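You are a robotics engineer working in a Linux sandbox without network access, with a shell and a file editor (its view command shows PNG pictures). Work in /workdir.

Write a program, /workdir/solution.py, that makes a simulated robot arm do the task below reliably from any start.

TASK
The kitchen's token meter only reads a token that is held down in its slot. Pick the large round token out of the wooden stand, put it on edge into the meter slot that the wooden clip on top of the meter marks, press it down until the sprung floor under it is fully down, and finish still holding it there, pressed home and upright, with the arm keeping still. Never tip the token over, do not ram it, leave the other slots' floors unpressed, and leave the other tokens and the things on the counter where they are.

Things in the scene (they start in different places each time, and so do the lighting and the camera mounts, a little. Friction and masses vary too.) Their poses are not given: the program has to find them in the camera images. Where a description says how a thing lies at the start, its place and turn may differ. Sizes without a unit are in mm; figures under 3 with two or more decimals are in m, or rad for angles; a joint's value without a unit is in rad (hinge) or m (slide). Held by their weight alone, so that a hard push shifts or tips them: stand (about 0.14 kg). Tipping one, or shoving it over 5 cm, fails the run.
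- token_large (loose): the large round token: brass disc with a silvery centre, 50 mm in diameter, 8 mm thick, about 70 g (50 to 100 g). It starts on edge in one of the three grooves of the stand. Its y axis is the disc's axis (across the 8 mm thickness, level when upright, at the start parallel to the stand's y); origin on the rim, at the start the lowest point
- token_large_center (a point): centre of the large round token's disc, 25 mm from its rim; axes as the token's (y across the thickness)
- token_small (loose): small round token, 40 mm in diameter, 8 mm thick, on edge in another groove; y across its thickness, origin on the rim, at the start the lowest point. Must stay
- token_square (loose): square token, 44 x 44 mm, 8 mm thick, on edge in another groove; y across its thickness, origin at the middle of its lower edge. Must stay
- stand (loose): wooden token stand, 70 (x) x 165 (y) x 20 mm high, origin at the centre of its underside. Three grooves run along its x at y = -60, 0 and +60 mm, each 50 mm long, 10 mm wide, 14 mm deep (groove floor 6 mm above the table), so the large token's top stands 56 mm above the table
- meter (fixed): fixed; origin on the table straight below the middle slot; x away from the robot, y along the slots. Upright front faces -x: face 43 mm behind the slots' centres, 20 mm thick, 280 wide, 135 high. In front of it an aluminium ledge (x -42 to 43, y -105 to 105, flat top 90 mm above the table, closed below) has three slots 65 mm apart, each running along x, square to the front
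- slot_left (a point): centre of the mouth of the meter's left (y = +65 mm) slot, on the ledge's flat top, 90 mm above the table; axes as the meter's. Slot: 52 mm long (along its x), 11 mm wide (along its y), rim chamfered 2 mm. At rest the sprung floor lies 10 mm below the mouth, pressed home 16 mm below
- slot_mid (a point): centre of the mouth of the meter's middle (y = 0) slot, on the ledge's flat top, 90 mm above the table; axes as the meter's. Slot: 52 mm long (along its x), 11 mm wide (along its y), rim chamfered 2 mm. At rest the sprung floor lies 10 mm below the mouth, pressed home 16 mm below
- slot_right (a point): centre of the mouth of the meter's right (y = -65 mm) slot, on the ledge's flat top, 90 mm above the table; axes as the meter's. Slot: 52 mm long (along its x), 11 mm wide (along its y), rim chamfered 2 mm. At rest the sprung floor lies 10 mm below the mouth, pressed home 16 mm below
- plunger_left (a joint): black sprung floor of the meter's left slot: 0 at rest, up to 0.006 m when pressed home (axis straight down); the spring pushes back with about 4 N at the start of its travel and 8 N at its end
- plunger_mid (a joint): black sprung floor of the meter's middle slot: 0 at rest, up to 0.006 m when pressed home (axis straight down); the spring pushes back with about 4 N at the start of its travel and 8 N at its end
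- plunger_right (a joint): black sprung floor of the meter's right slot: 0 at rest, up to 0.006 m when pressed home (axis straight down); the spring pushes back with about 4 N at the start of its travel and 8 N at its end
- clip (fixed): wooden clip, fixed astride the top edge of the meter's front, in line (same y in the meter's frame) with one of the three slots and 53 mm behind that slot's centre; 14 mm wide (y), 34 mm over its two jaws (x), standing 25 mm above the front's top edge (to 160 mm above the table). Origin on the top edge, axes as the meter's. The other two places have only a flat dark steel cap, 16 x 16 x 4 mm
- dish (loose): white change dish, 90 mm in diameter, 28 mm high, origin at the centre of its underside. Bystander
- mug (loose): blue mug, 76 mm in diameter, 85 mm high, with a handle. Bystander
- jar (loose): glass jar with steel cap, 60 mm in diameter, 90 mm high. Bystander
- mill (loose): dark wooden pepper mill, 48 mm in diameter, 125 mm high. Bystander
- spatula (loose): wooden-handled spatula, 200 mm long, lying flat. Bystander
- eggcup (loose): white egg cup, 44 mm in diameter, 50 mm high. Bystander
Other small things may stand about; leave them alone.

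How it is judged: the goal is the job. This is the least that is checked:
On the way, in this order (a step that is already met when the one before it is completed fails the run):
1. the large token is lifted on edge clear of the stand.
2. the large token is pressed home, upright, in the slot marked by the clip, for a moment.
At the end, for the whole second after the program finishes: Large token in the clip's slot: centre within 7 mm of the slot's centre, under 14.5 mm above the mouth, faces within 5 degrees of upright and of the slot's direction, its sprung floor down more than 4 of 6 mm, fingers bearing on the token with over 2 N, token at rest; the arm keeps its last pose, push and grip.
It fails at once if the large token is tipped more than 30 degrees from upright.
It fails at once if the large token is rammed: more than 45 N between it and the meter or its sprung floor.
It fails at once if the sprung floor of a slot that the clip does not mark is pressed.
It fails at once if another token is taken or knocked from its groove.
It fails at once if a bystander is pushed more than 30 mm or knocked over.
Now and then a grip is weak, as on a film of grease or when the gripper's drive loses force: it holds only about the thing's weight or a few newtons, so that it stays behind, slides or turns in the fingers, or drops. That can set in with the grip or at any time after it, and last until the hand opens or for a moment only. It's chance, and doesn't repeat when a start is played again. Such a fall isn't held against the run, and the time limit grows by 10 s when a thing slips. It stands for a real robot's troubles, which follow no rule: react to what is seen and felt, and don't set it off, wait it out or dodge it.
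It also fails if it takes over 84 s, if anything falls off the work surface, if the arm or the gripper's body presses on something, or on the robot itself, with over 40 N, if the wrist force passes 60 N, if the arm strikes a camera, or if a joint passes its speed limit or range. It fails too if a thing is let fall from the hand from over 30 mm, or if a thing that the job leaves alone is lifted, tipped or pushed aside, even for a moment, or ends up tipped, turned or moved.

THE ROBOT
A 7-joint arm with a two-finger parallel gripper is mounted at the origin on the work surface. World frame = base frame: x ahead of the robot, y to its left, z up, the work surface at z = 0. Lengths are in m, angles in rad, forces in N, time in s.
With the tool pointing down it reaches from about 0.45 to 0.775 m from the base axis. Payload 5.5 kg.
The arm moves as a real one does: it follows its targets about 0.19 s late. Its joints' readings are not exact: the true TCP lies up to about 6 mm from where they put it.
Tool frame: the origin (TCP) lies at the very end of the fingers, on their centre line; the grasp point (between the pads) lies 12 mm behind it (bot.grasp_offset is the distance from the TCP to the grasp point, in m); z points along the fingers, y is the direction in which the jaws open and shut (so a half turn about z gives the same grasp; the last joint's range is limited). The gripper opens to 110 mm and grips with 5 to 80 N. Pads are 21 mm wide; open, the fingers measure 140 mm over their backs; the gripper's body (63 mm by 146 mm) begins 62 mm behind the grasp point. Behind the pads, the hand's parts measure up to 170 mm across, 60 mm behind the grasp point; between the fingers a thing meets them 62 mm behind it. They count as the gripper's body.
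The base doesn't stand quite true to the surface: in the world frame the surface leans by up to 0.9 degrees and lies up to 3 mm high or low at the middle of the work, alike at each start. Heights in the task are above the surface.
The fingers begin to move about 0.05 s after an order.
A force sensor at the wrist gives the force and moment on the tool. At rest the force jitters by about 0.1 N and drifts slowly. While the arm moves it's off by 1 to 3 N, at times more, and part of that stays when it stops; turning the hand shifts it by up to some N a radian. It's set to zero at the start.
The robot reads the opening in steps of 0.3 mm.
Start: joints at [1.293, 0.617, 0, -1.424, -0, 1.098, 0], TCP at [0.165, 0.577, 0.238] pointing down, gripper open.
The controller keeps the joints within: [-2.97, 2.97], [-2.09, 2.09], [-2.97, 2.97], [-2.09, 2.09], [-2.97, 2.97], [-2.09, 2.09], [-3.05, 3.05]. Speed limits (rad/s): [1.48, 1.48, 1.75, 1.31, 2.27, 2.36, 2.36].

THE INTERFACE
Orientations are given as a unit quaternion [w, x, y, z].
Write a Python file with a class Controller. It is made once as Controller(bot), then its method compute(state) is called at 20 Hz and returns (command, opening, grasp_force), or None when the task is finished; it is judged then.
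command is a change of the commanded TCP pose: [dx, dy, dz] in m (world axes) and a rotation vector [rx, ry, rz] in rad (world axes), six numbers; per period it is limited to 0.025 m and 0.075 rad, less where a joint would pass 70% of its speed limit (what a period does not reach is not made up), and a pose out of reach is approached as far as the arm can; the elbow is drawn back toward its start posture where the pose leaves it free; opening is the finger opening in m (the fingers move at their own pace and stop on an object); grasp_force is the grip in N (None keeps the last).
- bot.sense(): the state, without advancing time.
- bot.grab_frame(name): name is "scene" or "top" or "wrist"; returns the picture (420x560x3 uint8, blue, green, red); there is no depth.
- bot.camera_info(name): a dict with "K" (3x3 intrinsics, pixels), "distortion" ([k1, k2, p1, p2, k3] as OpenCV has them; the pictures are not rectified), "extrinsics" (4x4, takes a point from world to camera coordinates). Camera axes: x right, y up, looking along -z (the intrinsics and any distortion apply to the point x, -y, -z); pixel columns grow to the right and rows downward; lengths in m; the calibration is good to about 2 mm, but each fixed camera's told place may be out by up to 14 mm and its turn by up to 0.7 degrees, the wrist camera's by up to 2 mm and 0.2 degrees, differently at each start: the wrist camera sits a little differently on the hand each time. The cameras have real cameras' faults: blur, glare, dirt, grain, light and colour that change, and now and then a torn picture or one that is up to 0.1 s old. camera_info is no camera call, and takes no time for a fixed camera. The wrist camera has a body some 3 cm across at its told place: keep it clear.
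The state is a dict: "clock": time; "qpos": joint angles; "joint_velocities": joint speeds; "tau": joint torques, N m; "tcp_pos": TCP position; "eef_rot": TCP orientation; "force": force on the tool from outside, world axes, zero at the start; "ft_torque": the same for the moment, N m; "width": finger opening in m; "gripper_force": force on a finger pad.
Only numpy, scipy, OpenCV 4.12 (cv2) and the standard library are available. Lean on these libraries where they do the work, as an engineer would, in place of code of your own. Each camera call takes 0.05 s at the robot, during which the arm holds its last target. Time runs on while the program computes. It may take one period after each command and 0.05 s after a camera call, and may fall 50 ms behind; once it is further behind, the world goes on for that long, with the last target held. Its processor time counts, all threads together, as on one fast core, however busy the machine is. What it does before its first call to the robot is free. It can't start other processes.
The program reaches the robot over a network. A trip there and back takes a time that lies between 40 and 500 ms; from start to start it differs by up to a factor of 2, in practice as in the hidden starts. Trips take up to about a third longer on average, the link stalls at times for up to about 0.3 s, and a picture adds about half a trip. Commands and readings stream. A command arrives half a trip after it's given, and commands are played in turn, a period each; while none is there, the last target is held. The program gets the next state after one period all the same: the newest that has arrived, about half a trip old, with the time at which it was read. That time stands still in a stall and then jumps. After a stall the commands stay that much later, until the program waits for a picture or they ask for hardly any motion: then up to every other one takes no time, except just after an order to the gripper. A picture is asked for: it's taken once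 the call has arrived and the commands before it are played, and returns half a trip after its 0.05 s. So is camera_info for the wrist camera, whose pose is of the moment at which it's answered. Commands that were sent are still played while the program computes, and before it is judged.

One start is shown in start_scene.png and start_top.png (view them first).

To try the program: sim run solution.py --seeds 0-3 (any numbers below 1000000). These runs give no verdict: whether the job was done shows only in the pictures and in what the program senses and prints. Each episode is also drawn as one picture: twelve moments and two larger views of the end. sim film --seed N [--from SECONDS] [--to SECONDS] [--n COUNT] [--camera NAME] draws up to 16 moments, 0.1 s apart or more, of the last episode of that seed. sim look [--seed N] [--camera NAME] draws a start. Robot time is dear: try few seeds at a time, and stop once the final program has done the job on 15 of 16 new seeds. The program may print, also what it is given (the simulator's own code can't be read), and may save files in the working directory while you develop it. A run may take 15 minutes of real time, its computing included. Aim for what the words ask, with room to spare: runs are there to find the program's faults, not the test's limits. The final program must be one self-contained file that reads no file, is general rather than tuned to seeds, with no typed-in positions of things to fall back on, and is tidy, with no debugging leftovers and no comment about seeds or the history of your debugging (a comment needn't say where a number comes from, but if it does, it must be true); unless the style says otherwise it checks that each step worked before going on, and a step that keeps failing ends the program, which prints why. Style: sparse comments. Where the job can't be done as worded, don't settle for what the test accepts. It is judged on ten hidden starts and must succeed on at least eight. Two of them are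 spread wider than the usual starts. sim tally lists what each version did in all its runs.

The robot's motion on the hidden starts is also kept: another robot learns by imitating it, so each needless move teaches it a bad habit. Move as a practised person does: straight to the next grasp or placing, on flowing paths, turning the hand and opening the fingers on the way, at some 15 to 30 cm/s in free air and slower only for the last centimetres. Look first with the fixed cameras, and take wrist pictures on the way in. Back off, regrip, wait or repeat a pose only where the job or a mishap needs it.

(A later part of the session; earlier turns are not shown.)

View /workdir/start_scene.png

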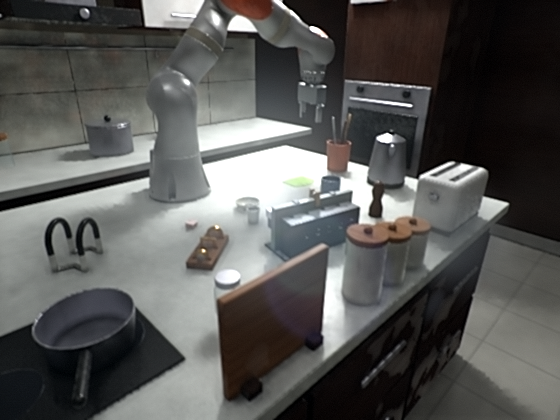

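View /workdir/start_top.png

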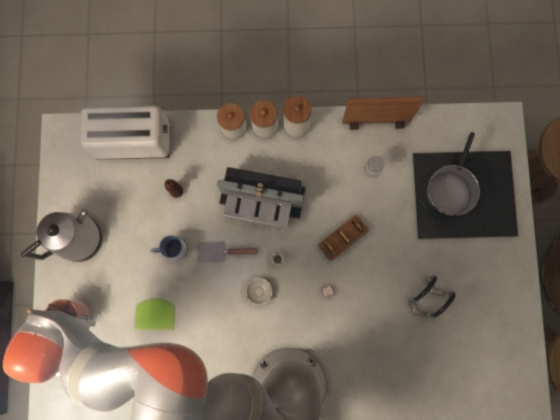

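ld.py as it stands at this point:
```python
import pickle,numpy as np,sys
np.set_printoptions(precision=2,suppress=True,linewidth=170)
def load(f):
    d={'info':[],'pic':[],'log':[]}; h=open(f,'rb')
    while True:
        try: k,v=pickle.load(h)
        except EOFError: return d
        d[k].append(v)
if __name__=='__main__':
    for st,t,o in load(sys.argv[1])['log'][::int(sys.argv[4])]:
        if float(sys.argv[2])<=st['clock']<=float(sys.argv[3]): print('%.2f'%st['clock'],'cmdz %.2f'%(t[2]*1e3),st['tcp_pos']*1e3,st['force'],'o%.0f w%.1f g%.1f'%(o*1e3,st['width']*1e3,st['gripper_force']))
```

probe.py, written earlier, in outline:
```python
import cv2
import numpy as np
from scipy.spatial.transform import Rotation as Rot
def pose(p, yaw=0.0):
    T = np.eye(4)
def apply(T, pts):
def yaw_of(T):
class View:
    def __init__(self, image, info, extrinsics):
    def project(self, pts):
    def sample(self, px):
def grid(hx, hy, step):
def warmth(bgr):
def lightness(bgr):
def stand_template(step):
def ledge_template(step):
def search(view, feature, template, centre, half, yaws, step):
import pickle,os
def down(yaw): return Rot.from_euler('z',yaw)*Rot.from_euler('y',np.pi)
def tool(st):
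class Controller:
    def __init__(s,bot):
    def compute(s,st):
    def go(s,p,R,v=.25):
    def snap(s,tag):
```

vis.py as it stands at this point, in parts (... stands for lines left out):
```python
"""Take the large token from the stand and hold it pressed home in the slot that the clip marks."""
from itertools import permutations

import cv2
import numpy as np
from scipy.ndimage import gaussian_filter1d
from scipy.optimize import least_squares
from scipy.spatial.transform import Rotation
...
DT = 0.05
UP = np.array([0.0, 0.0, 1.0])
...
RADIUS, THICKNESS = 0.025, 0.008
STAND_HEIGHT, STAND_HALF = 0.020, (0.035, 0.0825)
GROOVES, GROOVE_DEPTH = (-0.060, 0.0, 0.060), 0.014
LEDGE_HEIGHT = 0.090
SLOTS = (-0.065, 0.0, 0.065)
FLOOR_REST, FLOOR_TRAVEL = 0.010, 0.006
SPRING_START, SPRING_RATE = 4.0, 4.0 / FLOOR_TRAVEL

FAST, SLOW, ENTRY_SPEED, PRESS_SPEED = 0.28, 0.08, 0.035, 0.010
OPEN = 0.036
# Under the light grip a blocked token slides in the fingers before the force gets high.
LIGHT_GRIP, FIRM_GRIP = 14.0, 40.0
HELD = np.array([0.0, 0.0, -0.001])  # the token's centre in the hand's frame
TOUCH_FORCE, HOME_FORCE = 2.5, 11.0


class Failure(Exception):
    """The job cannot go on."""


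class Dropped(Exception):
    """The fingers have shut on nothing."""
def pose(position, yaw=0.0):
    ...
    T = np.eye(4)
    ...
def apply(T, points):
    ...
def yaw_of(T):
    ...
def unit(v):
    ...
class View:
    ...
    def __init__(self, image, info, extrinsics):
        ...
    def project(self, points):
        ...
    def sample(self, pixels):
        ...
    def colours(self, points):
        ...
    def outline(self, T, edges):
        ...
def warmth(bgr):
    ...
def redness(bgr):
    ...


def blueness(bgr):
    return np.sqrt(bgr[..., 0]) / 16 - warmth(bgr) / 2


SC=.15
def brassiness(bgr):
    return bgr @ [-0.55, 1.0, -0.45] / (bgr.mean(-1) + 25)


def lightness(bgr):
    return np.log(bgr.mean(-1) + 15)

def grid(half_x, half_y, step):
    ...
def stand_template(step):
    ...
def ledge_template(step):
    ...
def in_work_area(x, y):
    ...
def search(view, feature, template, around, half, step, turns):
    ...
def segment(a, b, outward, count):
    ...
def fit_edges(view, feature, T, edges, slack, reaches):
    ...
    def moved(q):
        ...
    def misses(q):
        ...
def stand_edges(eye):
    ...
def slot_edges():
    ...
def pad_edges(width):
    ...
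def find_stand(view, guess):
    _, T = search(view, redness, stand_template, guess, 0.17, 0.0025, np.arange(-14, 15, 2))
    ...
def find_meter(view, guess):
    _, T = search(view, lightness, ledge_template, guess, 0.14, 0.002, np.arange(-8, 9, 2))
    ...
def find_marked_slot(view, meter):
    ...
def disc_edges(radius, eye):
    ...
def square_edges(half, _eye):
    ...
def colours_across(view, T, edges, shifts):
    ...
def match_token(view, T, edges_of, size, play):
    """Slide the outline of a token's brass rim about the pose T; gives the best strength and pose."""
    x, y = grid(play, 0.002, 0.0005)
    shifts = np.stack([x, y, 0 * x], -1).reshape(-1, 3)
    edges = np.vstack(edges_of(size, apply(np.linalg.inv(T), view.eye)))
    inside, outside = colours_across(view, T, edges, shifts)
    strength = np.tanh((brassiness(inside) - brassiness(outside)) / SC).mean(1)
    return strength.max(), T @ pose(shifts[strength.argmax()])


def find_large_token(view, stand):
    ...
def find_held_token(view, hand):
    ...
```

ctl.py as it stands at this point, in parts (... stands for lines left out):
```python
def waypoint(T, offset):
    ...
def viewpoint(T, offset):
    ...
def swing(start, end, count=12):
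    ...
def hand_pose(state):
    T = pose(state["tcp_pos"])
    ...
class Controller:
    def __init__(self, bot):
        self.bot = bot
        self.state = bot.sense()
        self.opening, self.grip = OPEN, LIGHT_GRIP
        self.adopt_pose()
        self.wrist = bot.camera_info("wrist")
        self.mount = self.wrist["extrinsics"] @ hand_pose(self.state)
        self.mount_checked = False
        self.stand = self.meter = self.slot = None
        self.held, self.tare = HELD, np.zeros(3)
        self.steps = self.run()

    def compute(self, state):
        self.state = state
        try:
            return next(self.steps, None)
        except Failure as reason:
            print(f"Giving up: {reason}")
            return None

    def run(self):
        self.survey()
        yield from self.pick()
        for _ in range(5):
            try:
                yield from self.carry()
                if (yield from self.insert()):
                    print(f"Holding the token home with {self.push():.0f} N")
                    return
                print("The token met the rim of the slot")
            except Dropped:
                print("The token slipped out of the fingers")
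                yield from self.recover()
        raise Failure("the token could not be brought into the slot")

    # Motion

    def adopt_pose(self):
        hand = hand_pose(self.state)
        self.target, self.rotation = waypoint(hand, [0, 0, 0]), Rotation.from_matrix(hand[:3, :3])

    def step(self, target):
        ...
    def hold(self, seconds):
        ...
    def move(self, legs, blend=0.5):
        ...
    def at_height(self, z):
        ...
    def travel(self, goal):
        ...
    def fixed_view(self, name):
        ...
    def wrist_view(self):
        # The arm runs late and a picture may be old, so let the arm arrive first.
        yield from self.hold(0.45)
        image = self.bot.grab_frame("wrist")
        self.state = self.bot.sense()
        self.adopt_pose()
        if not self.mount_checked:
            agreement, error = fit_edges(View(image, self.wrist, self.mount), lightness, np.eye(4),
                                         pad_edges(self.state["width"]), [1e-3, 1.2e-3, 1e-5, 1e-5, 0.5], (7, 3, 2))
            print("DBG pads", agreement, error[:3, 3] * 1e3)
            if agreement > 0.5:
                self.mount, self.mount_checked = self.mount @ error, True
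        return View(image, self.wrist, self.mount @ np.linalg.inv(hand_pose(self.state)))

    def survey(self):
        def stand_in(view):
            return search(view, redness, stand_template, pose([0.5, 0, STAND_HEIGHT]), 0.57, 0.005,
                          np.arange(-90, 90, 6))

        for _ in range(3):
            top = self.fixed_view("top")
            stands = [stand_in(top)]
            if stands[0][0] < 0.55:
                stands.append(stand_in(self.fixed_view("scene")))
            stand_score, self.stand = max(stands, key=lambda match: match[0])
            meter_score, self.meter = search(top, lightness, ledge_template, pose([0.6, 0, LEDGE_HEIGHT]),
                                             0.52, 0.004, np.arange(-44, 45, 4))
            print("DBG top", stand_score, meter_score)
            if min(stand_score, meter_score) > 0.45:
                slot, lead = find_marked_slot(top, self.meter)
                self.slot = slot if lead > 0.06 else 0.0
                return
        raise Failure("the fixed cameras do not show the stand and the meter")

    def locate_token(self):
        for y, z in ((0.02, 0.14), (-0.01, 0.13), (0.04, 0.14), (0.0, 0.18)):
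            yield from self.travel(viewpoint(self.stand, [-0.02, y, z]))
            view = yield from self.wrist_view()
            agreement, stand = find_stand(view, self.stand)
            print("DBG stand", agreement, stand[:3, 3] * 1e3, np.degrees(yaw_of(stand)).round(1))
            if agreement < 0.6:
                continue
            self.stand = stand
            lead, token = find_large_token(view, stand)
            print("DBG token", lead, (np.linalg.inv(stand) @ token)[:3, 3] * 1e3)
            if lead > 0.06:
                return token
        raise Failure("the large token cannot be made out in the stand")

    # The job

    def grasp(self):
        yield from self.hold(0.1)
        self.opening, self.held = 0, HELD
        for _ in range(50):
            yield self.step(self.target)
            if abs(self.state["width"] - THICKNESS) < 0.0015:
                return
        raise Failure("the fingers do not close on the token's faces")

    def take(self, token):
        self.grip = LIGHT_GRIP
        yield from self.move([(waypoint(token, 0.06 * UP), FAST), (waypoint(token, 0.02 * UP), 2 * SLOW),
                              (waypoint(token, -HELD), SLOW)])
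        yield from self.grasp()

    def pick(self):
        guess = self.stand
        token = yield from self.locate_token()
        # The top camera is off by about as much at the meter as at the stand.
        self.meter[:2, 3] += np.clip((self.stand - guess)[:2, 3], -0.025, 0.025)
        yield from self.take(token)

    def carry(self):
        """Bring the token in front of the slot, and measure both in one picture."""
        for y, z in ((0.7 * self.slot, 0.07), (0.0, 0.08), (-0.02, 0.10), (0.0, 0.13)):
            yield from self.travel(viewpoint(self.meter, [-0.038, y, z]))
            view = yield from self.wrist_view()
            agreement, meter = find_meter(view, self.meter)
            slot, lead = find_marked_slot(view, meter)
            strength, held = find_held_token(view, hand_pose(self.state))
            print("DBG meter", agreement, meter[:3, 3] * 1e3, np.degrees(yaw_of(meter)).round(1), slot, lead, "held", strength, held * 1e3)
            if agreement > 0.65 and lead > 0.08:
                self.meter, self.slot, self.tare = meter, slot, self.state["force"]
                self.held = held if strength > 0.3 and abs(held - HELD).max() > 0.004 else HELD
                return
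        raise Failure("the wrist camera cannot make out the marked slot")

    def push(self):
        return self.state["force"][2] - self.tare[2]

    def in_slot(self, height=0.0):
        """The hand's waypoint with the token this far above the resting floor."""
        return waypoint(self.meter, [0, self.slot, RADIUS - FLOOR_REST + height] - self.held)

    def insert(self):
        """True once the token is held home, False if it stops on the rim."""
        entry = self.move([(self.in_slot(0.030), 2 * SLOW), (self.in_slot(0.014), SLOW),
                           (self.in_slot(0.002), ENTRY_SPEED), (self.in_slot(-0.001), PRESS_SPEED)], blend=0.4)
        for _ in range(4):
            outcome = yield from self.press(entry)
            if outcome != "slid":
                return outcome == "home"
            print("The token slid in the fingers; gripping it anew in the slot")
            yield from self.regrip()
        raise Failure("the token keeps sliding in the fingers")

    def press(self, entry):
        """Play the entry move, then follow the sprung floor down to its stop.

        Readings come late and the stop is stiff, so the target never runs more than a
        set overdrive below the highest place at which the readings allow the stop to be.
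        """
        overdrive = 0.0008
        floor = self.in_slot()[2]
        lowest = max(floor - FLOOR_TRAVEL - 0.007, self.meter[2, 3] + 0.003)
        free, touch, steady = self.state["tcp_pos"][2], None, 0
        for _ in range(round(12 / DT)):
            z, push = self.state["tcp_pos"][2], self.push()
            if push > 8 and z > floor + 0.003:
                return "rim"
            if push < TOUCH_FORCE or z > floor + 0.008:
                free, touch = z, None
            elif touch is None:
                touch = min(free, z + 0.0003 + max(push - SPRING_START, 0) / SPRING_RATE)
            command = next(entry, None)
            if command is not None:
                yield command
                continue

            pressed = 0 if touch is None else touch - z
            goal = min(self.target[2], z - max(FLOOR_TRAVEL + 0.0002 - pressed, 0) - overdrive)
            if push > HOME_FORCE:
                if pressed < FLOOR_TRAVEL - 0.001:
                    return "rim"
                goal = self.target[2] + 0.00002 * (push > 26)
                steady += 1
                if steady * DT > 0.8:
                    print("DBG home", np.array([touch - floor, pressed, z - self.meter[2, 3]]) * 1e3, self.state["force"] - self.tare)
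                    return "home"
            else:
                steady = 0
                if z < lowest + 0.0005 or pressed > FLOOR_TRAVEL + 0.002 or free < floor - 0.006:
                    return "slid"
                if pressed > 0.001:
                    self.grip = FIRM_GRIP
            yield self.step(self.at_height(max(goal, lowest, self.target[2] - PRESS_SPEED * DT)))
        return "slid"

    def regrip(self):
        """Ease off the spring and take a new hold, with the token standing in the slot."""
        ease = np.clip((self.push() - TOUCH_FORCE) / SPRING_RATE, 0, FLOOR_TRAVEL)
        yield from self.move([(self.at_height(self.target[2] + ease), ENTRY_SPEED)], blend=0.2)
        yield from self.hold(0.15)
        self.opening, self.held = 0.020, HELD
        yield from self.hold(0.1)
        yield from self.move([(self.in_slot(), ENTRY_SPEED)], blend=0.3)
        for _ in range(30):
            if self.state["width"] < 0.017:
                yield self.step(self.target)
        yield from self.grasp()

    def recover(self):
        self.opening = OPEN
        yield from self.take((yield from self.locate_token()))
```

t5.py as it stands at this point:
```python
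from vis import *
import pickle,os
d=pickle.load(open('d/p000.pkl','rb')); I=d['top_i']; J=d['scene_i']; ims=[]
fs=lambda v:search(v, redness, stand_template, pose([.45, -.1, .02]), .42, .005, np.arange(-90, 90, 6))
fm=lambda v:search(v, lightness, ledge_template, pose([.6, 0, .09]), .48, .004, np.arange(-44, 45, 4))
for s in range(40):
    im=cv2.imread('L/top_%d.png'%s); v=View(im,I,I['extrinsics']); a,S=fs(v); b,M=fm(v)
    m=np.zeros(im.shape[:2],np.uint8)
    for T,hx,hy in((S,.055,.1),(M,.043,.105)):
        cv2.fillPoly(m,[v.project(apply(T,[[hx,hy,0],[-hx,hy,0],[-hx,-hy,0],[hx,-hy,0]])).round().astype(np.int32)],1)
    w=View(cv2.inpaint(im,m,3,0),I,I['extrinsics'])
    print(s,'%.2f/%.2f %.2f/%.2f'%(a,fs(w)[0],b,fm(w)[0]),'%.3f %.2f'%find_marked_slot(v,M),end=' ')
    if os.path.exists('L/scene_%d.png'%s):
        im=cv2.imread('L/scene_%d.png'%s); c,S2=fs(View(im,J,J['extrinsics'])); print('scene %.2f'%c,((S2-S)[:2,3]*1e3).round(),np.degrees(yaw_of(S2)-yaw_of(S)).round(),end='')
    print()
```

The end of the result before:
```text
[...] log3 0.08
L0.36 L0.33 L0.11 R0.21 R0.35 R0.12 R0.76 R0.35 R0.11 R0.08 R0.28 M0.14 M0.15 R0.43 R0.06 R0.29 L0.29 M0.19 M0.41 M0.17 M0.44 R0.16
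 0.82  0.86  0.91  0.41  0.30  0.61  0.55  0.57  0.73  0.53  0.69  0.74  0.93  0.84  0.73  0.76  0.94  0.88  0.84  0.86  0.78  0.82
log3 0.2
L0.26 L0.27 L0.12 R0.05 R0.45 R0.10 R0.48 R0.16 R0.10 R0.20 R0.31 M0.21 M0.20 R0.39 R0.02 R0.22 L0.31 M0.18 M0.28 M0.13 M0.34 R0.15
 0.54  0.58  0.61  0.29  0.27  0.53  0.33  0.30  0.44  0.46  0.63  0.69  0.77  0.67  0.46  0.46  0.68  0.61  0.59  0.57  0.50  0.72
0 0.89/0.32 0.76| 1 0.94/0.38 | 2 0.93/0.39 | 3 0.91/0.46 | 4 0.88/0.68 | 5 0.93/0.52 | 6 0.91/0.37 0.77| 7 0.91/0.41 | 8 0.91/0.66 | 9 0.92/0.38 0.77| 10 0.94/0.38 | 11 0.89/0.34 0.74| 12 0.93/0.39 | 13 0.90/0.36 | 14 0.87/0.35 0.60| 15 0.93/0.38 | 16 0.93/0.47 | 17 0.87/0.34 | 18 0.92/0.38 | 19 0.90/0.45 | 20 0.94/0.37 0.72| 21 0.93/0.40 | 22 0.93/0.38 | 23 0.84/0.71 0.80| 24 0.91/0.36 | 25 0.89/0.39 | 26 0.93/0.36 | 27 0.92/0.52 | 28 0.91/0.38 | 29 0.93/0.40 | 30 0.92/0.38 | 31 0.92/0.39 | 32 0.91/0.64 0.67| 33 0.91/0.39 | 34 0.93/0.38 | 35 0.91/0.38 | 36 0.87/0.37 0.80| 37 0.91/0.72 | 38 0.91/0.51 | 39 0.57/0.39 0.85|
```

```bash
cd /workdir; python3 - <<'E'
s=open('vis.py').read()
s=s.replace('''SC=.15
def brassiness(bgr):
    return bgr @ [-0.55, 1.0, -0.45] / (bgr.mean(-1) + 25)''','''def brassiness(bgr):
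    return np.log(bgr + 12) @ [-0.4, 2.8, -1.0]''').replace("np.tanh((brassiness(inside) - brassiness(outside)) / SC)","np.tanh(brassiness(inside) - brassiness(outside))")
s=s.replace('''HELD = np.array([0.0, 0.0, -0.001])  # the token's centre in the hand's frame
''','')
open('vis.py','w').write(s)

s=open('ctl.py').read()
a=s.index('    def run(self)'); b=s.index('    # Motion')
s=s[:a]+'''    def run(self):
        """Each stage yields commands and returns the stage that is to follow."""
        self.survey()
        stage, tries = self.pick, Counter()
        while stage:
            tries[stage] += 1
            if tries[stage] > 5:
                raise Failure(f"the step '{stage.__name__}' has been tried too often")
            try:
                stage = yield from stage()
            except Dropped:
                print("The token slipped out of the fingers")
                stage = self.recover
        print(f"Holding the token home with {self.load()[2]:.0f} N")

'''+s[b:]
s=s.replace('''        self.held, self.tare = HELD, np.zeros(3)
''','''        self.held = np.zeros(3)  # the token's centre in the hand's frame
        self.aim = np.zeros(3)  # correction learnt from touching the slot's rim
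        self.tare = np.zeros(3)
''')
s=s.replace('''        self.state = self.bot.sense()
        self.adopt_pose()
''','''        self.state = self.bot.sense()
        self.tare = self.state["force"]
        self.adopt_pose()
''')
s=s[:s.index('    def survey')]+'''    def survey(self):
        def stand_in(view, around=pose([0.5, 0, STAND_HEIGHT]), half=0.57, turn=90):
            return search(view, redness, stand_template, around, half, 0.005, np.arange(-turn, turn, 6))

        for _ in range(3):
            top = self.fixed_view("top")
            stand_score, self.stand = stand_in(top)
            if stand_score < 0.78:
                scene = self.fixed_view("scene")
                places = [self.stand, stand_in(scene)[1]]
                scores = [np.mean([stand_in(view, T, 0.13, 12)[0] for view in (top, scene)]) for T in places]
                stand_score, self.stand = max(scores), places[np.argmax(scores)]
            meter_score, self.meter = search(top, lightness, ledge_template, pose([0.6, 0, LEDGE_HEIGHT]),
                                             0.52, 0.004, np.arange(-44, 45, 4))
            print("DBG top %.2f %.2f" % (stand_score, meter_score))
            if min(stand_score, meter_score) > 0.4:
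                slot, lead = find_marked_slot(top, self.meter)
                self.slot = slot if lead > 0.06 else 0.0
                return
        raise Failure("the fixed cameras do not show the stand and the meter")

    def meter_viewpoint(self, y, z=0.07):
        return viewpoint(self.meter, [-0.038, y, z])

    # Feeling

    def load(self):
        """The force on the hand since the last picture, in the meter's axes."""
        return (self.state["force"] - self.tare) @ self.meter[:3, :3]

    def grip_is_weak(self):
        return self.state["gripper_force"] < 0.6 * LIGHT_GRIP

    def grasp(self):
        yield from self.hold(0.1)
        self.opening, self.held = 0, np.zeros(3)
        closed = 0
        for _ in range(round(2.5 / DT)):
            yield self.step(self.target)
            closed += abs(self.state["width"] - THICKNESS) < 0.0015
            if closed > 6 or (closed and not self.grip_is_weak()):
                return
        raise Failure("the fingers do not close on the token's faces")

    def regrip(self, point):
        """Open a little, so that the token cannot fall over, and grasp it at the waypoint."""
        print("The grip gave way; taking a new hold")
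        yield from self.hold(0.15)
        self.opening = 0.020
        yield from self.hold(0.1)
        yield from self.move([(point, ENTRY_SPEED)], blend=0.3)
        for _ in range(round(1.5 / DT)):
            if self.state["width"] < 0.016:
                yield self.step(self.target)
        yield from self.grasp()

    # Stages

    def pick(self):
        for y, z in ((0.03, 0.14), (-0.01, 0.13), (0.05, 0.14), (0.0, 0.18)):
            yield from self.travel(viewpoint(self.stand, [-0.02, y, z]))
            view = yield from self.wrist_view()
            agreement, stand = find_stand(view, self.stand)
            print("DBG stand %.2f" % agreement, stand[:3, 3] * 1e3, np.degrees(yaw_of(stand)).round(1))
            if agreement < 0.6:
                continue
            # The top camera is off by about as much at the meter as at the stand.
            self.meter[:2, 3] += np.clip((stand - self.stand)[:2, 3], -0.025, 0.025)
            self.stand = stand
            lead, strength, token = find_large_token(view, stand)
            print("DBG token %.2f %.2f" % (lead, strength), (np.linalg.inv(stand) @ token)[:3, 3] * 1e3)
            if lead > 0.12 and strength > 0.25:
                yield from self.take(token)
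                return self.lift
        raise Failure("the large token cannot be made out in the stand")

    def take(self, token):
        self.grip = LIGHT_GRIP
        yield from self.move([(waypoint(token, height * UP), speed)
                              for height, speed in ((0.055, FAST), (0.02, 2 * SLOW), (0, SLOW))])
        yield from self.grasp()

    def lift(self):
        start = self.target
        for command in self.travel(self.meter_viewpoint(0.7 * self.slot)):
            yield command
            if self.grip_is_weak() and self.target[2] < start[2] + 0.007:
                yield from self.regrip(start)
                return self.lift
        return self.line_up

    def line_up(self):
        """Measure the slot and the held token in one picture."""
        for other_place in (None, (0.0, 0.08), (-0.02, 0.10), (0.0, 0.13)):
            if other_place:
                yield from self.travel(self.meter_viewpoint(*other_place))
            view = yield from self.wrist_view()
            agreement, meter = find_meter(view, self.meter)
            slot, lead = find_marked_slot(view, meter)
            strength, held = find_held_token(view, hand_pose(self.state))
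            print("DBG meter %.2f" % agreement, meter[:3, 3] * 1e3, np.degrees(yaw_of(meter)).round(1), slot, "%.2f held %.2f" % (lead, strength), held * 1e3)
            if agreement > 0.6 and lead > 0.08:
                self.meter, self.slot = meter, slot
                if strength > 0.3 and abs(held).max() > 0.004:
                    self.held = held
                return self.press
        raise Failure("the wrist camera cannot make out the marked slot")

    def in_slot(self, height=0.0):
        """The hand's waypoint with the token this far above the resting floor."""
        return waypoint(self.meter, [0, self.slot, RADIUS - FLOOR_REST + height] + self.aim - self.held)

    def enter_slot(self):
        if self.target[2] > self.in_slot(FLOOR_REST)[2]:
            legs = ((0.030, 2 * SLOW), (0.014, SLOW), (0.002, ENTRY_SPEED), (-0.001, PRESS_SPEED))
            yield from self.move([(self.in_slot(height), speed) for height, speed in legs], blend=0.4)

    def press(self):
        """Enter the slot and follow the sprung floor down to its stop.

        Readings come late and the stop is stiff, so the target never runs more than
        OVERDRIVE below the highest place at which the readings allow the stop to be.
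        """
        entry, floor = self.enter_slot(), self.in_slot()[2]
        lowest = max(floor - FLOOR_TRAVEL - 0.007, self.meter[2, 3] + 0.002)
        free, touch, steady = self.state["tcp_pos"][2], None, 0
        for _ in range(round(10 / DT)):
            z, push = self.state["tcp_pos"][2], self.load()[2]
            if push > HOME_FORCE and z > floor + 0.002:
                return self.back_off
            if push < TOUCH_FORCE or z > floor + 0.008:
                free, touch = z, None
            elif touch is None:
                touch = min(free, z + 0.0003 + max(push - SPRING_START, 0) / SPRING_RATE)
            command = next(entry, None)
            if command:
                yield command
                continue

            pressed = 0 if touch is None else touch - z
            if push > HOME_FORCE:
                if pressed < FLOOR_TRAVEL - 0.001:
                    return self.back_off
                steady += 1
                if steady * DT > 0.6:
                    print("DBG home", np.array([touch - floor, pressed, z - self.meter[2, 3]]) * 1e3, self.load())
                    return None
                yield self.step(self.target)
                continue

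            steady = 0
            if self.grip_is_weak() or z < lowest + 0.0005 or pressed > FLOOR_TRAVEL + 0.002:
                return self.reseat
            if pressed > 0.001:
                self.grip = FIRM_GRIP
            goal = max(z - max(FLOOR_TRAVEL - pressed, 0) - OVERDRIVE, lowest)
            yield self.step(self.at_height(np.clip(goal, self.target[2] - PRESS_SPEED * DT, self.target[2])))
        return self.reseat

    def reseat(self):
        """Ease off the spring and take a new hold, with the token standing in the slot."""
        eased = max(self.in_slot()[2], self.target[2])
        if self.load()[2] > TOUCH_FORCE:
            yield from self.move([(self.at_height(min(eased, self.target[2] + 0.007)), ENTRY_SPEED)], blend=0.2)
        self.held = np.zeros(3)
        yield from self.regrip(self.in_slot())
        return self.press

    def back_off(self):
        print("The token met the rim of the slot")
        load = self.load()
        print("DBG", load)
        self.aim[:2] += 0.0015 * np.sign(load[:2]) * (abs(load[:2]) > 0.4 * load[2])
        self.grip = LIGHT_GRIP
        yield from self.travel(self.meter_viewpoint(self.slot, 0.07 - self.held[2]))
        return self.line_up

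    def recover(self):
        """Take the token again if it has stayed in the stand or dropped into the slot."""
        self.opening = OPEN
        lost_at = self.state["tcp_pos"][:2]
        if np.linalg.norm(lost_at - self.stand[:2, 3]) < 0.1:
            return self.pick
        if np.linalg.norm(lost_at - self.in_slot()[:2]) < 0.06:
            yield from self.travel(self.meter_viewpoint(self.slot))
            view = yield from self.wrist_view()
            seat = self.meter @ pose([0, self.slot, RADIUS - FLOOR_REST])
            strength, token = match_token(view, seat, disc_edges, RADIUS, 0.008)
            print("DBG in slot", strength, (np.linalg.inv(seat) @ token)[:3, 3] * 1e3)
            if strength > 0.25:
                yield from self.take(token)
                return self.press
        raise Failure("the token has fallen, and stands neither in the stand nor in the slot")
'''
open('ctl.py','w').write(s)
s=open('vis.py').read()
s=s.replace("from itertools","from collections import Counter\nfrom itertools").replace("TOUCH_FORCE, HOME_FORCE = 2.5, 11.0\n","TOUCH_FORCE, HOME_FORCE = 2.5, 11.0\nOVERDRIVE = 0.00095\n")
open('vis.py','w').write(s)
E
cat >> dbg.py <<'E'
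_c=Controller.compute
def _compute(s,st):
    c=_c(s,st)
    if c is None:
        w=[(x['clock'],x['gripper_force']) for x,t,o in s.log if o==0 and abs(x['width']-.008)<.001 and x['gripper_force']<10]
        if len(w)>2: print('DBG WEAK',len(w),w[0],w[1],w[-1])
    return c
Controller.compute=_compute
E
cat vis.py ctl.py dbg.py > test.py; sim run test.py --seeds 9-16 | grep -v drawn
```

```text
seed 9: ran (18.91 s, 0.12 s of it while the program computed)
  peaks (forces smoothed over 0.04 s; joint_speed as a share of its limit): {'wrist_N': 25.29, 'joint_speed': 0.36}
  printed:
    DBG top 0.91 0.92
    log d/r883914.pkl
    DBG pads 0.9125 [ 0.51  0.06 -0.  ]
    DBG stand 0.99 [ 545.   -339.2    26.76] -0.8
    DBG token 0.35 0.55 [  0. -59.  11.]
    DBG meter 0.90 [523.64  21.35  93.68] 7.4 0.065 0.30 held 0.67 [ 0.  0. -2.]
    DBG home [-1.28  6.49  7.23] [-4.27  0.58 20.85]
    Holding the token home with 21 N
seed 10: ran (17.88 s, 0.13 s of it while the program computed)
  peaks (forces smoothed over 0.04 s; joint_speed as a share of its limit): {'wrist_N': 19.37, 'joint_speed': 0.42}
  printed:
    DBG top 0.93 0.93
    log d/r839304.pkl
    DBG pads 0.6 [-0.12  2.2  -0.  ]
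    DBG stand 1.00 [ 546.91 -298.42   24.42] 15.0
    DBG token 0.66 0.81 [ 0.5 60.  11. ]
    DBG meter 0.84 [657.13 -33.86  92.61] -10.8 0.0 0.40 held 0.72 [ 0.   0.  -2.5]
    DBG home [1.12 6.5  9.62] [-3.1  -0.34 13.13]
    Holding the token home with 13 N
seed 11: ran (16.02 s, 0.13 s of it while the program computed)
  peaks (forces smoothed over 0.04 s; joint_speed as a share of its limit): {'wrist_N': 29.37, 'joint_speed': 0.39}
  printed:
    DBG top 0.90 0.95
    log d/r288969.pkl
    DBG pads 0.8 [-0.4   0.11 -0.  ]
    DBG stand 1.00 [ 416.32 -257.92   21.76] 2.4
    DBG token 0.49 0.81 [-0.5 60.5 11. ]
    DBG meter 0.81 [475.1  150.17  88.24] -13.8 -0.065 0.26 held 0.61 [-0.5 -0.  -3. ]
    DBG home [1.36 6.46 9.89] [-5.49 -2.68 29.11]
    Holding the token home with 29 N
seed 12: ran (17.48 s, 0.13 s of it while the program computed)
  peaks (forces smoothed over 0.04 s; joint_speed as a share of its limit): {'wrist_N': 18.94, 'joint_speed': 0.47}
  printed:
    DBG top 0.92 0.79
    log d/r400591.pkl
    DBG pads 0.9125 [ 0.73  0.97 -0.  ]
    DBG stand 0.98 [ 560.03 -313.28   29.16] -3.4
    DBG token 0.64 0.89 [-0.  0. 11.]
    DBG meter 0.96 [576.01 193.1   93.26] -9.8 0.065 0.33 held 0.60 [ 0.5  0.  -8.5]
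    DBG home [-0.46  6.58 16.46] [-2.74 -1.92 18.78]
    Holding the token home with 19 N
seed 13: ran (20.87 s, 0.12 s of it while the program computed)
  peaks (forces smoothed over 0.04 s; joint_speed as a share of its limit): {'wrist_N': 16.36, 'joint_speed': 0.33}
  printed:
    DBG top 0.90 0.90
    log d/r315846.pkl
    DBG pads 1.0 [ 0.3  -0.13 -0.  ]
    DBG stand 1.00 [ 441.07 -327.24   25.57] 10.1
    DBG token 0.24 0.89 [-1.  1. 11.]
    DBG meter 0.89 [623.28 109.1   94.34] -7.6 0.065 0.35 held 0.65 [-0.5 -0.  -5. ]
    The grip gave way; taking a new hold
    DBG home [0.   6.35 8.65] [-3.27 -2.23 16.51]
    Holding the token home with 17 N
seed 14: ran (16.49 s, 0.13 s of it while the program computed)
  peaks (forces smoothed over 0.04 s; joint_speed as a share of its limit): {'wrist_N': 21.44, 'joint_speed': 0.31}
  printed:
    DBG top 0.88 0.65
    log d/r556981.pkl
    DBG pads 0.875 [-0.33  0.5  -0.  ]
    DBG stand 1.00 [ 649.14 -249.92   26.07] 26.0
    DBG token 0.66 0.92 [ 0.  59.5 11. ]
    DBG meter 0.85 [627.17  75.66  93.53] 9.9 0.0 0.25 held 0.59 [ 0.  0. -2.]
    DBG home [0.42 6.5  8.92] [-3.97 -0.56 17.22]
    Holding the token home with 17 N
seed 15: ran (18.36 s, 0.12 s of it while the program computed)
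  peaks (forces smoothed over 0.04 s; joint_speed as a share of its limit): {'wrist_N': 23.25, 'joint_speed': 0.46}
  printed:
    DBG top 0.93 0.74
    log d/r486306.pkl
    DBG pads 1.0 [ 0.56  2.66 -0.  ]
    DBG stand 1.00 [ 392.83 -266.23   22.36] 31.9
    DBG token 0.65 0.78 [-0.  1. 11.]
    DBG meter 0.80 [605.22  43.44  94.5 ] -13.6 0.0 0.26 held 0.56 [1.  0.  0.5]
    DBG home [-3.49  6.36  5.15] [-4.62 -0.97 19.85]
    Holding the token home with 20 N
seed 16: ran (17.67 s, 0.12 s of it while the program computed)
  peaks (forces smoothed over 0.04 s; joint_speed as a share of its limit): {'wrist_N': 21.69, 'joint_speed': 0.34}
  printed:
    DBG top 0.92 0.92
    log d/r599910.pkl
    DBG pads 1.0 [-0.74  1.25 -0.  ]
    DBG stand 0.99 [ 536.07 -182.16   23.31] 11.8
    DBG token 0.63 0.81 [-0.5 60.5 11. ]
    DBG meter 0.85 [539.01 128.39  92.87] -4.9 0.065 0.32 held 0.79 [-0.5 -0.  -1.5]
    DBG home [-1.92  6.54  6.54] [-2.57 -1.42 14.83]
    Holding the token home with 15 N
8 run
```

```bash
cd /workdir; python3 ld.py d/r288969.pkl 12.4 20 1 | head -40; echo; python3 ld.py d/r315846.pkl 14 22 3; echo; python3 ld.py d/r486306.pkl 7.8 10 2;  python3 -c "
from ld import *; import cv2
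im=[[load('d/r%s.pkl'%f)['pic'][k][1] for f in ('839304','400591','486306','883914')] for k in (1,2)]
cv2.imwrite('m0.png',np.vstack([np.hstack(i) for i in im]))"
```

View /workdir/m0.png

```text
12.44 cmdz 103.89 [457.62  88.63 126.3 ] [-0.1   0.86 -0.51] o0 w7.9 g14.0
12.49 cmdz 103.39 [458.43  87.98 123.02] [-0.84 -0.25 -0.31] o0 w7.9 g14.0
12.53 cmdz 102.97 [458.86  87.65 120.53] [-1.51 -0.64 -0.14] o0 w7.9 g14.0
12.58 cmdz 102.64 [459.15  87.39 117.79] [-0.24  0.33 -0.53] o0 w7.9 g14.0
12.63 cmdz 102.42 [459.34  87.24 115.39] [-0.61  0.43 -0.68] o0 w7.9 g14.0
12.65 cmdz 102.29 [459.38  87.21 114.65] [-1.07  1.08 -0.82] o0 w7.9 g14.0
12.70 cmdz 102.25 [459.47  87.14 112.59] [-0.41  0.36 -1.05] o0 w7.9 g14.0
12.75 cmdz 102.24 [459.53  87.1  110.73] [-0.57  0.82 -0.78] o0 w7.9 g14.0
12.82 cmdz 101.74 [459.56  87.07 108.34] [-0.55  1.22 -0.42] o0 w7.9 g14.0
12.88 cmdz 101.24 [459.57  87.06 107.03] [-0.55  1.15 -0.49] o0 w7.9 g14.0
12.94 cmdz 100.74 [459.58  87.05 105.62] [-0.92  0.68 -0.56] o0 w7.9 g14.0
12.99 cmdz 100.24 [459.58  87.05 104.81] [-0.78  0.54 -0.62] o0 w7.9 g14.0
13.03 cmdz 99.74 [459.6   87.05 104.29] [-1.3   0.16  3.33] o0 w7.9 g14.0
13.08 cmdz 99.24 [459.6   87.05 103.78] [-1.84  0.53  3.84] o0 w7.9 g14.0
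13.11 cmdz 98.74 [459.61  87.05 103.55] [-1.59  0.65  4.2 ] o0 w7.9 g14.0
13.11 cmdz 98.24 [459.61  87.05 103.55] [-1.59  0.65  4.2 ] o0 w7.9 g14.0
13.22 cmdz 97.74 [459.62  87.06 102.83] [-1.62  0.59  4.49] o0 w7.9 g14.0
13.27 cmdz 97.64 [459.62  87.05 102.64] [-1.73  0.5   4.61] o0 w7.9 g14.0
13.30 cmdz 97.64 [459.63  87.05 102.53] [-1.85  0.48  4.74] o0 w7.9 g14.0
13.34 cmdz 97.64 [459.64  87.06 102.36] [-1.68  0.77  4.68] o0 w7.9 g14.0
13.39 cmdz 97.64 [459.64  87.05 102.07] [-1.7   0.61  4.97] o0 w7.9 g14.0
13.47 cmdz 97.64 [459.64  87.05 101.43] [-1.84  0.46  5.18] o0 w7.9 g14.0
13.53 cmdz 97.64 [459.65  87.05 100.99] [-1.75 -0.16  5.93] o0 w7.9 g40.0
13.59 cmdz 97.64 [459.67  87.04 100.38] [-1.96  0.18  6.17] o0 w7.9 g40.0
13.64 cmdz 97.64 [459.67  87.04  99.9 ] [-1.91  0.02  6.18] o0 w7.9 g40.0
13.69 cmdz 97.64 [459.67  87.04  99.41] [-1.85  0.    6.56] o0 w7.9 g40.0
13.73 cmdz 97.64 [459.67  87.04  99.01] [-1.76  0.18  6.75] o0 w7.9 g40.0
13.78 cmdz 97.63 [459.67  87.03  98.58] [-1.83  0.33  6.99] o0 w7.9 g40.0
13.83 cmdz 97.63 [459.7   87.04  98.33] [-3.76 -0.24 17.16] o0 w7.9 g40.0
13.88 cmdz 97.63 [459.73  87.04  98.24] [-4.61 -0.38 21.96] o0 w7.9 g40.0
13.93 cmdz 97.63 [459.75  87.05  98.2 ] [-5.6  -0.51 24.89] o0 w7.9 g40.0
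13.96 cmdz 97.63 [459.76  87.05  98.18] [-5.66 -0.57 25.6 ] o0 w7.9 g40.0
13.96 cmdz 97.63 [459.76  87.05  98.18] [-5.66 -0.57 25.6 ] o0 w7.9 g40.0
14.00 cmdz 97.63 [459.76  87.06  98.16] [-5.98 -0.71 26.73] o0 w7.9 g40.0
14.05 cmdz 97.63 [459.77  87.06  98.15] [-6.34 -0.71 27.51] o0 w7.9 g40.0
14.19 cmdz 97.63 [459.77  87.05  98.14] [-6.43 -0.85 28.32] o0 w7.9 g40.0
14.22 cmdz 97.63 [459.77  87.06  98.13] [-6.45 -0.83 28.43] o0 w7.9 g40.0
14.26 cmdz 97.63 [459.77  87.06  98.13] [-6.46 -0.86 28.49] o0 w7.9 g40.0
14.31 cmdz 97.63 [459.77  87.06  98.13] [-6.51 -0.78 28.51] o0 w7.9 g40.0
14.39 cmdz 97.63 [459.77  87.06  98.13] [-6.55 -0.81 28.73] o0 w7.9 g40.0

14.09 cmdz 108.84 [632.42 173.46 114.71] [ 1.03  1.07 -0.5 ] o0 w7.9 g14.0
14.26 cmdz 107.34 [632.41 173.46 113.73] [ 1.56  0.95 -0.82] o0 w7.9 g14.0
14.39 cmdz 106.24 [632.43 173.45 113.19] [ 1.69  1.   -0.67] o0 w7.9 g14.0
14.57 cmdz 104.78 [632.42 173.45 111.69] [ 1.81  1.16 -1.01] o0 w7.9 g14.0
14.72 cmdz 103.28 [632.42 173.45 110.23] [ 1.35  1.09 -0.71] o0 w7.9 g14.0
14.88 cmdz 101.79 [632.42 173.46 108.74] [ 1.03  0.88 -0.77] o0 w7.9 g14.0
15.00 cmdz 101.34 [632.42 173.46 107.52] [ 1.53  1.11 -0.77] o0 w7.9 g14.0
15.13 cmdz 101.34 [632.46 173.47 106.56] [0.34 0.86 3.6 ] o0 w7.9 g14.0
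15.28 cmdz 101.34 [632.48 173.46 105.31] [0.42 0.78 4.45] o0 w7.9 g14.0
15.41 cmdz 101.34 [632.48 173.46 104.04] [0.16 0.6  5.56] o0 w7.9 g14.0
15.61 cmdz 101.34 [632.49 173.45 102.22] [-0.29 -0.01  6.09] o0 w7.9 g14.0
15.78 cmdz 102.45 [632.54 173.55 101.72] [0.31 1.23 6.45] o0 w7.9 g40.0
15.93 cmdz 107.22 [632.54 173.54 101.64] [0.18 1.23 6.5 ] o0 w7.9 g40.0
16.07 cmdz 108.34 [632.54 173.54 101.62] [0.13 1.22 6.61] o0 w7.9 g40.0
16.23 cmdz 108.34 [632.54 173.54 101.62] [0.09 1.24 6.57] o0 w7.9 g40.0
16.37 cmdz 108.39 [632.51 173.53 101.99] [0.14 1.13 5.89] o20 w7.9 g40.0
16.43 cmdz 109.11 [632.5  173.54 102.77] [0.02 1.49 5.55] o20 w7.9 g40.0
16.64 cmdz 109.34 [632.51 173.54 107.23] [0.83 1.55 3.28] o20 w7.9 g40.0
16.79 cmdz 109.34 [632.46 173.47 108.12] [1.65 1.08 0.03] o20 w18.3 g0.0
16.97 cmdz 109.34 [632.34 173.47 108.52] [1.7  0.93 0.04] o0 w19.8 g0.0
17.10 cmdz 109.34 [632.12 173.51 108.99] [ 1.33  1.12 -0.12] o0 w20.1 g0.0
17.27 cmdz 109.34 [631.98 173.53 109.31] [ 1.48  1.25 -0.  ] o0 w20.1 g0.0
17.43 cmdz 108.34 [631.96 173.53 109.36] [ 1.48  1.19 -0.12] o0 w7.9 g40.0
17.58 cmdz 106.84 [631.95 173.54 109.36] [ 1.51  1.29 -0.24] o0 w7.9 g40.0
17.65 cmdz 105.34 [631.95 173.53 109.36] [ 1.49  1.22 -0.14] o0 w7.9 g40.0
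17.84 cmdz 103.84 [631.99 173.55 109.24] [0.69 1.04 3.08] o0 w7.9 g40.0
18.03 cmdz 102.39 [632.02 173.54 108.19] [0.8  0.58 3.89] o0 w7.9 g40.0
18.06 cmdz 102.39 [632.02 173.54 107.99] [0.81 0.61 4.21] o0 w7.9 g40.0
18.32 cmdz 102.39 [632.03 173.53 105.63] [0.36 0.89 4.94] o0 w7.9 g40.0
18.42 cmdz 102.39 [632.05 173.51 104.84] [0.69 0.72 5.71] o0 w7.9 g40.0
18.61 cmdz 102.39 [632.06 173.49 103.36] [ 0.53 -0.15  6.57] o0 w7.9 g40.0
18.78 cmdz 102.39 [632.12 173.52 103.02] [-1.67 -0.58 14.42] o0 w7.9 g40.0
18.91 cmdz 102.39 [632.13 173.51 102.99] [-2.09 -0.79 15.47] o0 w7.9 g40.0
19.08 cmdz 102.39 [632.14 173.5  102.99] [-2.11 -0.96 15.78] o0 w7.9 g40.0
19.23 cmdz 102.39 [632.14 173.49 102.99] [-2.06 -0.88 15.83] o0 w7.9 g40.0

7.86 cmdz 33.36 [ 391.88 -265.12   54.6 ] [ 1.77 -2.39  0.2 ] o0 w36.0 g0.0
7.96 cmdz 33.36 [ 392.12 -265.33   45.22] [ 0.2  -0.5  -1.36] o0 w36.0 g0.0
8.04 cmdz 33.36 [ 392.2  -265.37   39.88] [ 0.27 -0.19  0.07] o0 w36.0 g0.0
8.13 cmdz 33.36 [ 392.2  -265.37   36.27] [0.01 0.22 0.34] o0 w36.0 g0.0
8.23 cmdz 33.36 [ 392.23 -265.39   34.42] [ 0.5  -0.47  0.07] o0 w36.0 g0.0
8.39 cmdz 33.36 [ 392.26 -265.4    33.55] [ 0.3  -0.53  0.26] o0 w13.4 g0.0
8.48 cmdz 33.69 [ 392.28 -265.4    33.45] [-0.04 -0.34  3.15] o0 w7.9 g14.0
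8.58 cmdz 35.66 [ 392.28 -265.41   33.43] [-0.39 -0.11  4.07] o0 w7.9 g14.0
8.64 cmdz 40.45 [ 392.29 -265.41   33.43] [-0.3  -0.09  4.3 ] o0 w7.9 g14.0
8.68 cmdz 49.10 [ 392.28 -265.41   33.42] [-0.32 -0.03  4.26] o0 w7.9 g14.0
8.81 cmdz 63.62 [ 392.28 -265.41   33.42] [-0.45 -0.06  4.43] o0 w7.9 g14.0
8.89 cmdz 85.04 [ 392.28 -265.42   33.42] [-0.46 -0.08  4.49] o0 w7.9 g14.0
8.99 cmdz 111.21 [ 392.29 -265.42   33.42] [-0.44 -0.1   4.45] o0 w7.9 g14.0
9.17 cmdz 135.70 [ 392.29 -265.41   33.42] [-0.34 -0.04  4.26] o0 w7.9 g14.0
9.18 cmdz 152.06 [ 392.29 -265.41   33.42] [-0.36 -0.    4.26] o0 w7.9 g14.0
9.18 cmdz 158.88 [ 392.29 -265.41   33.42] [-0.36 -0.    4.26] o0 w7.9 g14.0
9.45 cmdz 160.00 [ 392.22 -265.36   35.78] [-0.09 -0.09 -1.8 ] o0 w7.9 g14.0
9.55 cmdz 160.00 [ 392.22 -265.34   40.11] [ 0.22 -0.63 -1.99] o0 w7.9 g14.0
9.69 cmdz 160.00 [ 392.25 -265.34   52.96] [ 0.14 -0.38 -2.51] o0 w7.9 g14.0
9.79 cmdz 160.00 [ 392.37 -265.39   68.74] [ 1.4  -1.43 -2.31] o0 w7.9 g14.0
9.89 cmdz 160.00 [ 392.69 -265.42   90.09] [ 1.61 -1.08 -1.56] o0 w7.9 g14.0
9.96 cmdz 160.00 [ 393.35 -265.05  105.97] [ 0.87 -0.06 -0.12] o0 w7.9 g14.0
```

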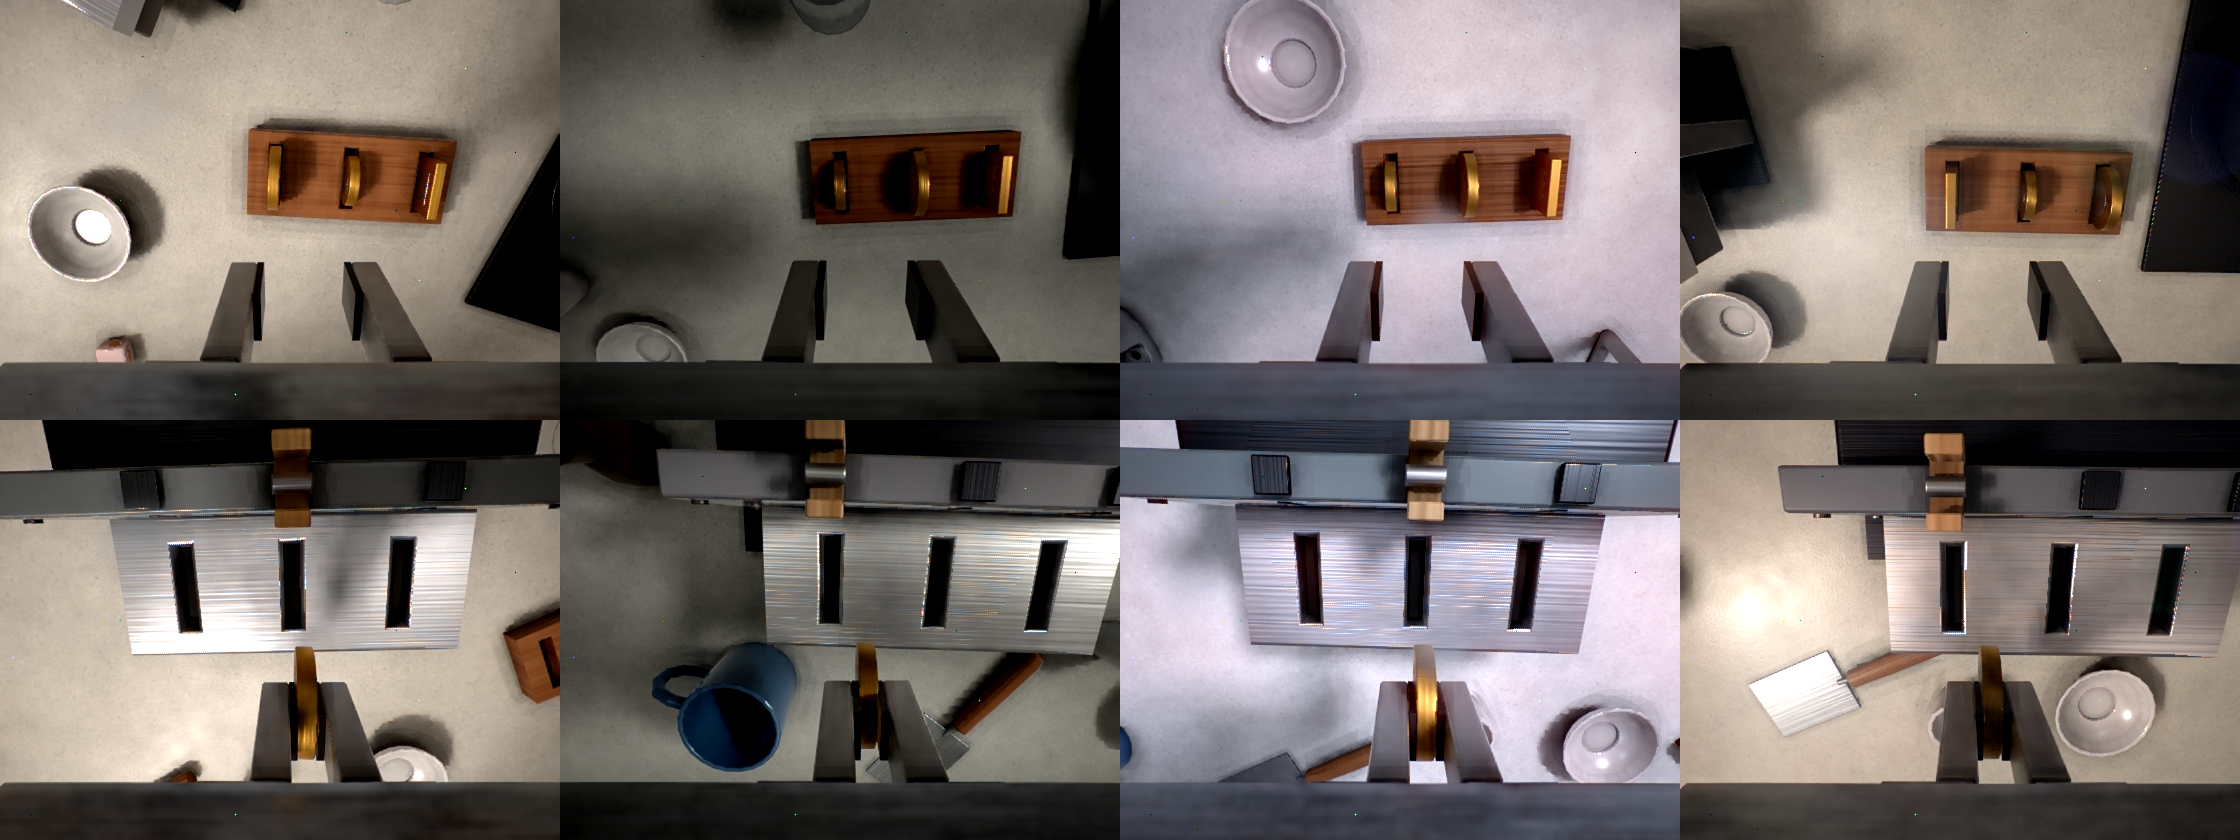

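```bash
cd /workdir; python3 - <<'E'
s=open('ctl.py').read()
s=s.replace('''        lowest = max(floor - FLOOR_TRAVEL - 0.007, self.meter[2, 3] + 0.002)
''','''        lowest = self.meter[2, 3] + 0.001
        overdrive = 0.0015 * np.hypot(*self.in_slot()[:2])  # the arm yields more at a longer reach
''').replace("        OVERDRIVE below the","        the overdrive below the").replace("- OVERDRIVE,","- overdrive,")
open('ctl.py','w').write(s)
s=open('vis.py').read().replace("OVERDRIVE = 0.00095\n","");open('vis.py','w').write(s)
E
cat > t7.py <<'E'
import glob,pickle
from vis import *
from ld import load
from probe import tool
Hd=lambda st:tool(st)@np.diag([-1.,1,-1,1])
d=pickle.load(open('d/p000.pkl','rb')); I=d['wrist_i']; mount=I['extrinsics']@Hd(d['st']); Z=[]
for f in sorted(glob.glob('d/r*.pkl')):
    P=[p for p in load(f)['pic'] if p[0]=='wrist']; print(f,end=' ')
    _,im,st=P[0]; v=View(im,I,mount); e=pad_edges(st['width'])
    a,C=fit_edges(v,lightness,np.eye(4),e,[1e-3,1.2e-3,1e-5,1e-5,.5],(7,3,2)); print('%.2f'%a,C[:3,3]*1e3,end=' ')
    a,C=fit_edges(v,lightness,np.eye(4),e,[1.5e-3,1.5e-3,1.5e-3,1e-5,.5],(10,5,3,2)); print('%.2f'%a,C[:3,3]*1e3,end=' ')
    _,im,st=[p for p in P if p[2]['width']<.01][0]; v=View(im,I,mount)
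    a,C=fit_edges(v,lightness,C,pad_edges(st['width']),[1e-3,1.2e-3,1e-5,1e-5,.5],(5,3,2)); print('%.2f'%a,C[:3,3]*1e3)
E
python3 t7.py
```

```text
d/r081134.pkl 0.99 [-0.32  2.21 -0.  ] 0.99 [-1.05  2.13 -1.87] 0.81 [-1.    1.75 -1.87]
d/r281234.pkl 0.79 [ 2.23  0.44 -0.  ] 0.91 [ 1.07  0.3  -3.28] 0.74 [ 0.61 -0.02 -3.28]
d/r288969.pkl 0.80 [-0.4  0.1 -0. ] 0.99 [-1.83  0.23 -2.61] 0.81 [-1.44  0.13 -2.61]
d/r315846.pkl 1.00 [ 0.31 -0.13 -0.  ] 1.00 [-0.25 -0.23 -1.46] 0.84 [-0.19 -0.52 -1.46]
d/r400591.pkl 0.91 [ 0.73  0.97 -0.  ] 0.90 [ 0.21  0.94 -1.42] 0.88 [ 0.12  0.9  -1.42]
d/r410752.pkl 0.99 [ 0.52  1.43 -0.  ] 1.00 [-0.27  1.34 -2.04] 0.78 [-0.6   1.42 -2.04]
d/r464503.pkl 0.61 [ 1.52  0.92 -0.  ] 1.00 [ 0.12  0.75 -3.72] 0.84 [ 0.25  0.46 -3.72]
d/r486306.pkl 1.00 [ 0.57  2.66 -0.  ] 1.00 [ 0.12  2.57 -1.23] 0.95 [ 0.11  2.29 -1.23]
d/r536380.pkl 0.80 [-0.72  0.69 -0.  ] 1.00 [-1.82  0.48 -2.72] 0.94 [-1.7   0.38 -2.72]
d/r556981.pkl 0.88 [-0.33  0.5  -0.  ] 1.00 [-1.13  0.28 -2.18] 0.89 [-1.24  0.25 -2.18]
d/r599910.pkl 1.00 [-0.73  1.24 -0.  ] 1.00 [-1.3   1.12 -1.28] 0.84 [-1.59  1.14 -1.28]
d/r789589.pkl 0.93 [ 0.09  1.53 -0.  ] 1.00 [-0.75  1.5  -1.81] 0.85 [-0.32  1.23 -1.81]
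d/r803396.pkl 1.00 [ 0.15  0.22 -0.  ] 1.00 [-0.26  0.14 -1.01] 0.86 [-0.64  0.21 -1.01]
d/r823532.pkl 1.00 [ 0.5   0.76 -0.  ] 1.00 [-0.15  0.67 -1.75] 0.95 [-0.22  0.79 -1.75]
d/r839304.pkl 0.60 [-0.12  2.2  -0.  ] 1.00 [-1.45  2.02 -3.42] 0.97 [-1.36  1.95 -3.42]
d/r883914.pkl 0.91 [ 0.52  0.06 -0.  ] 1.00 [-0.24 -0.05 -1.99] 0.94 [-0.03 -0.2  -1.99]
```

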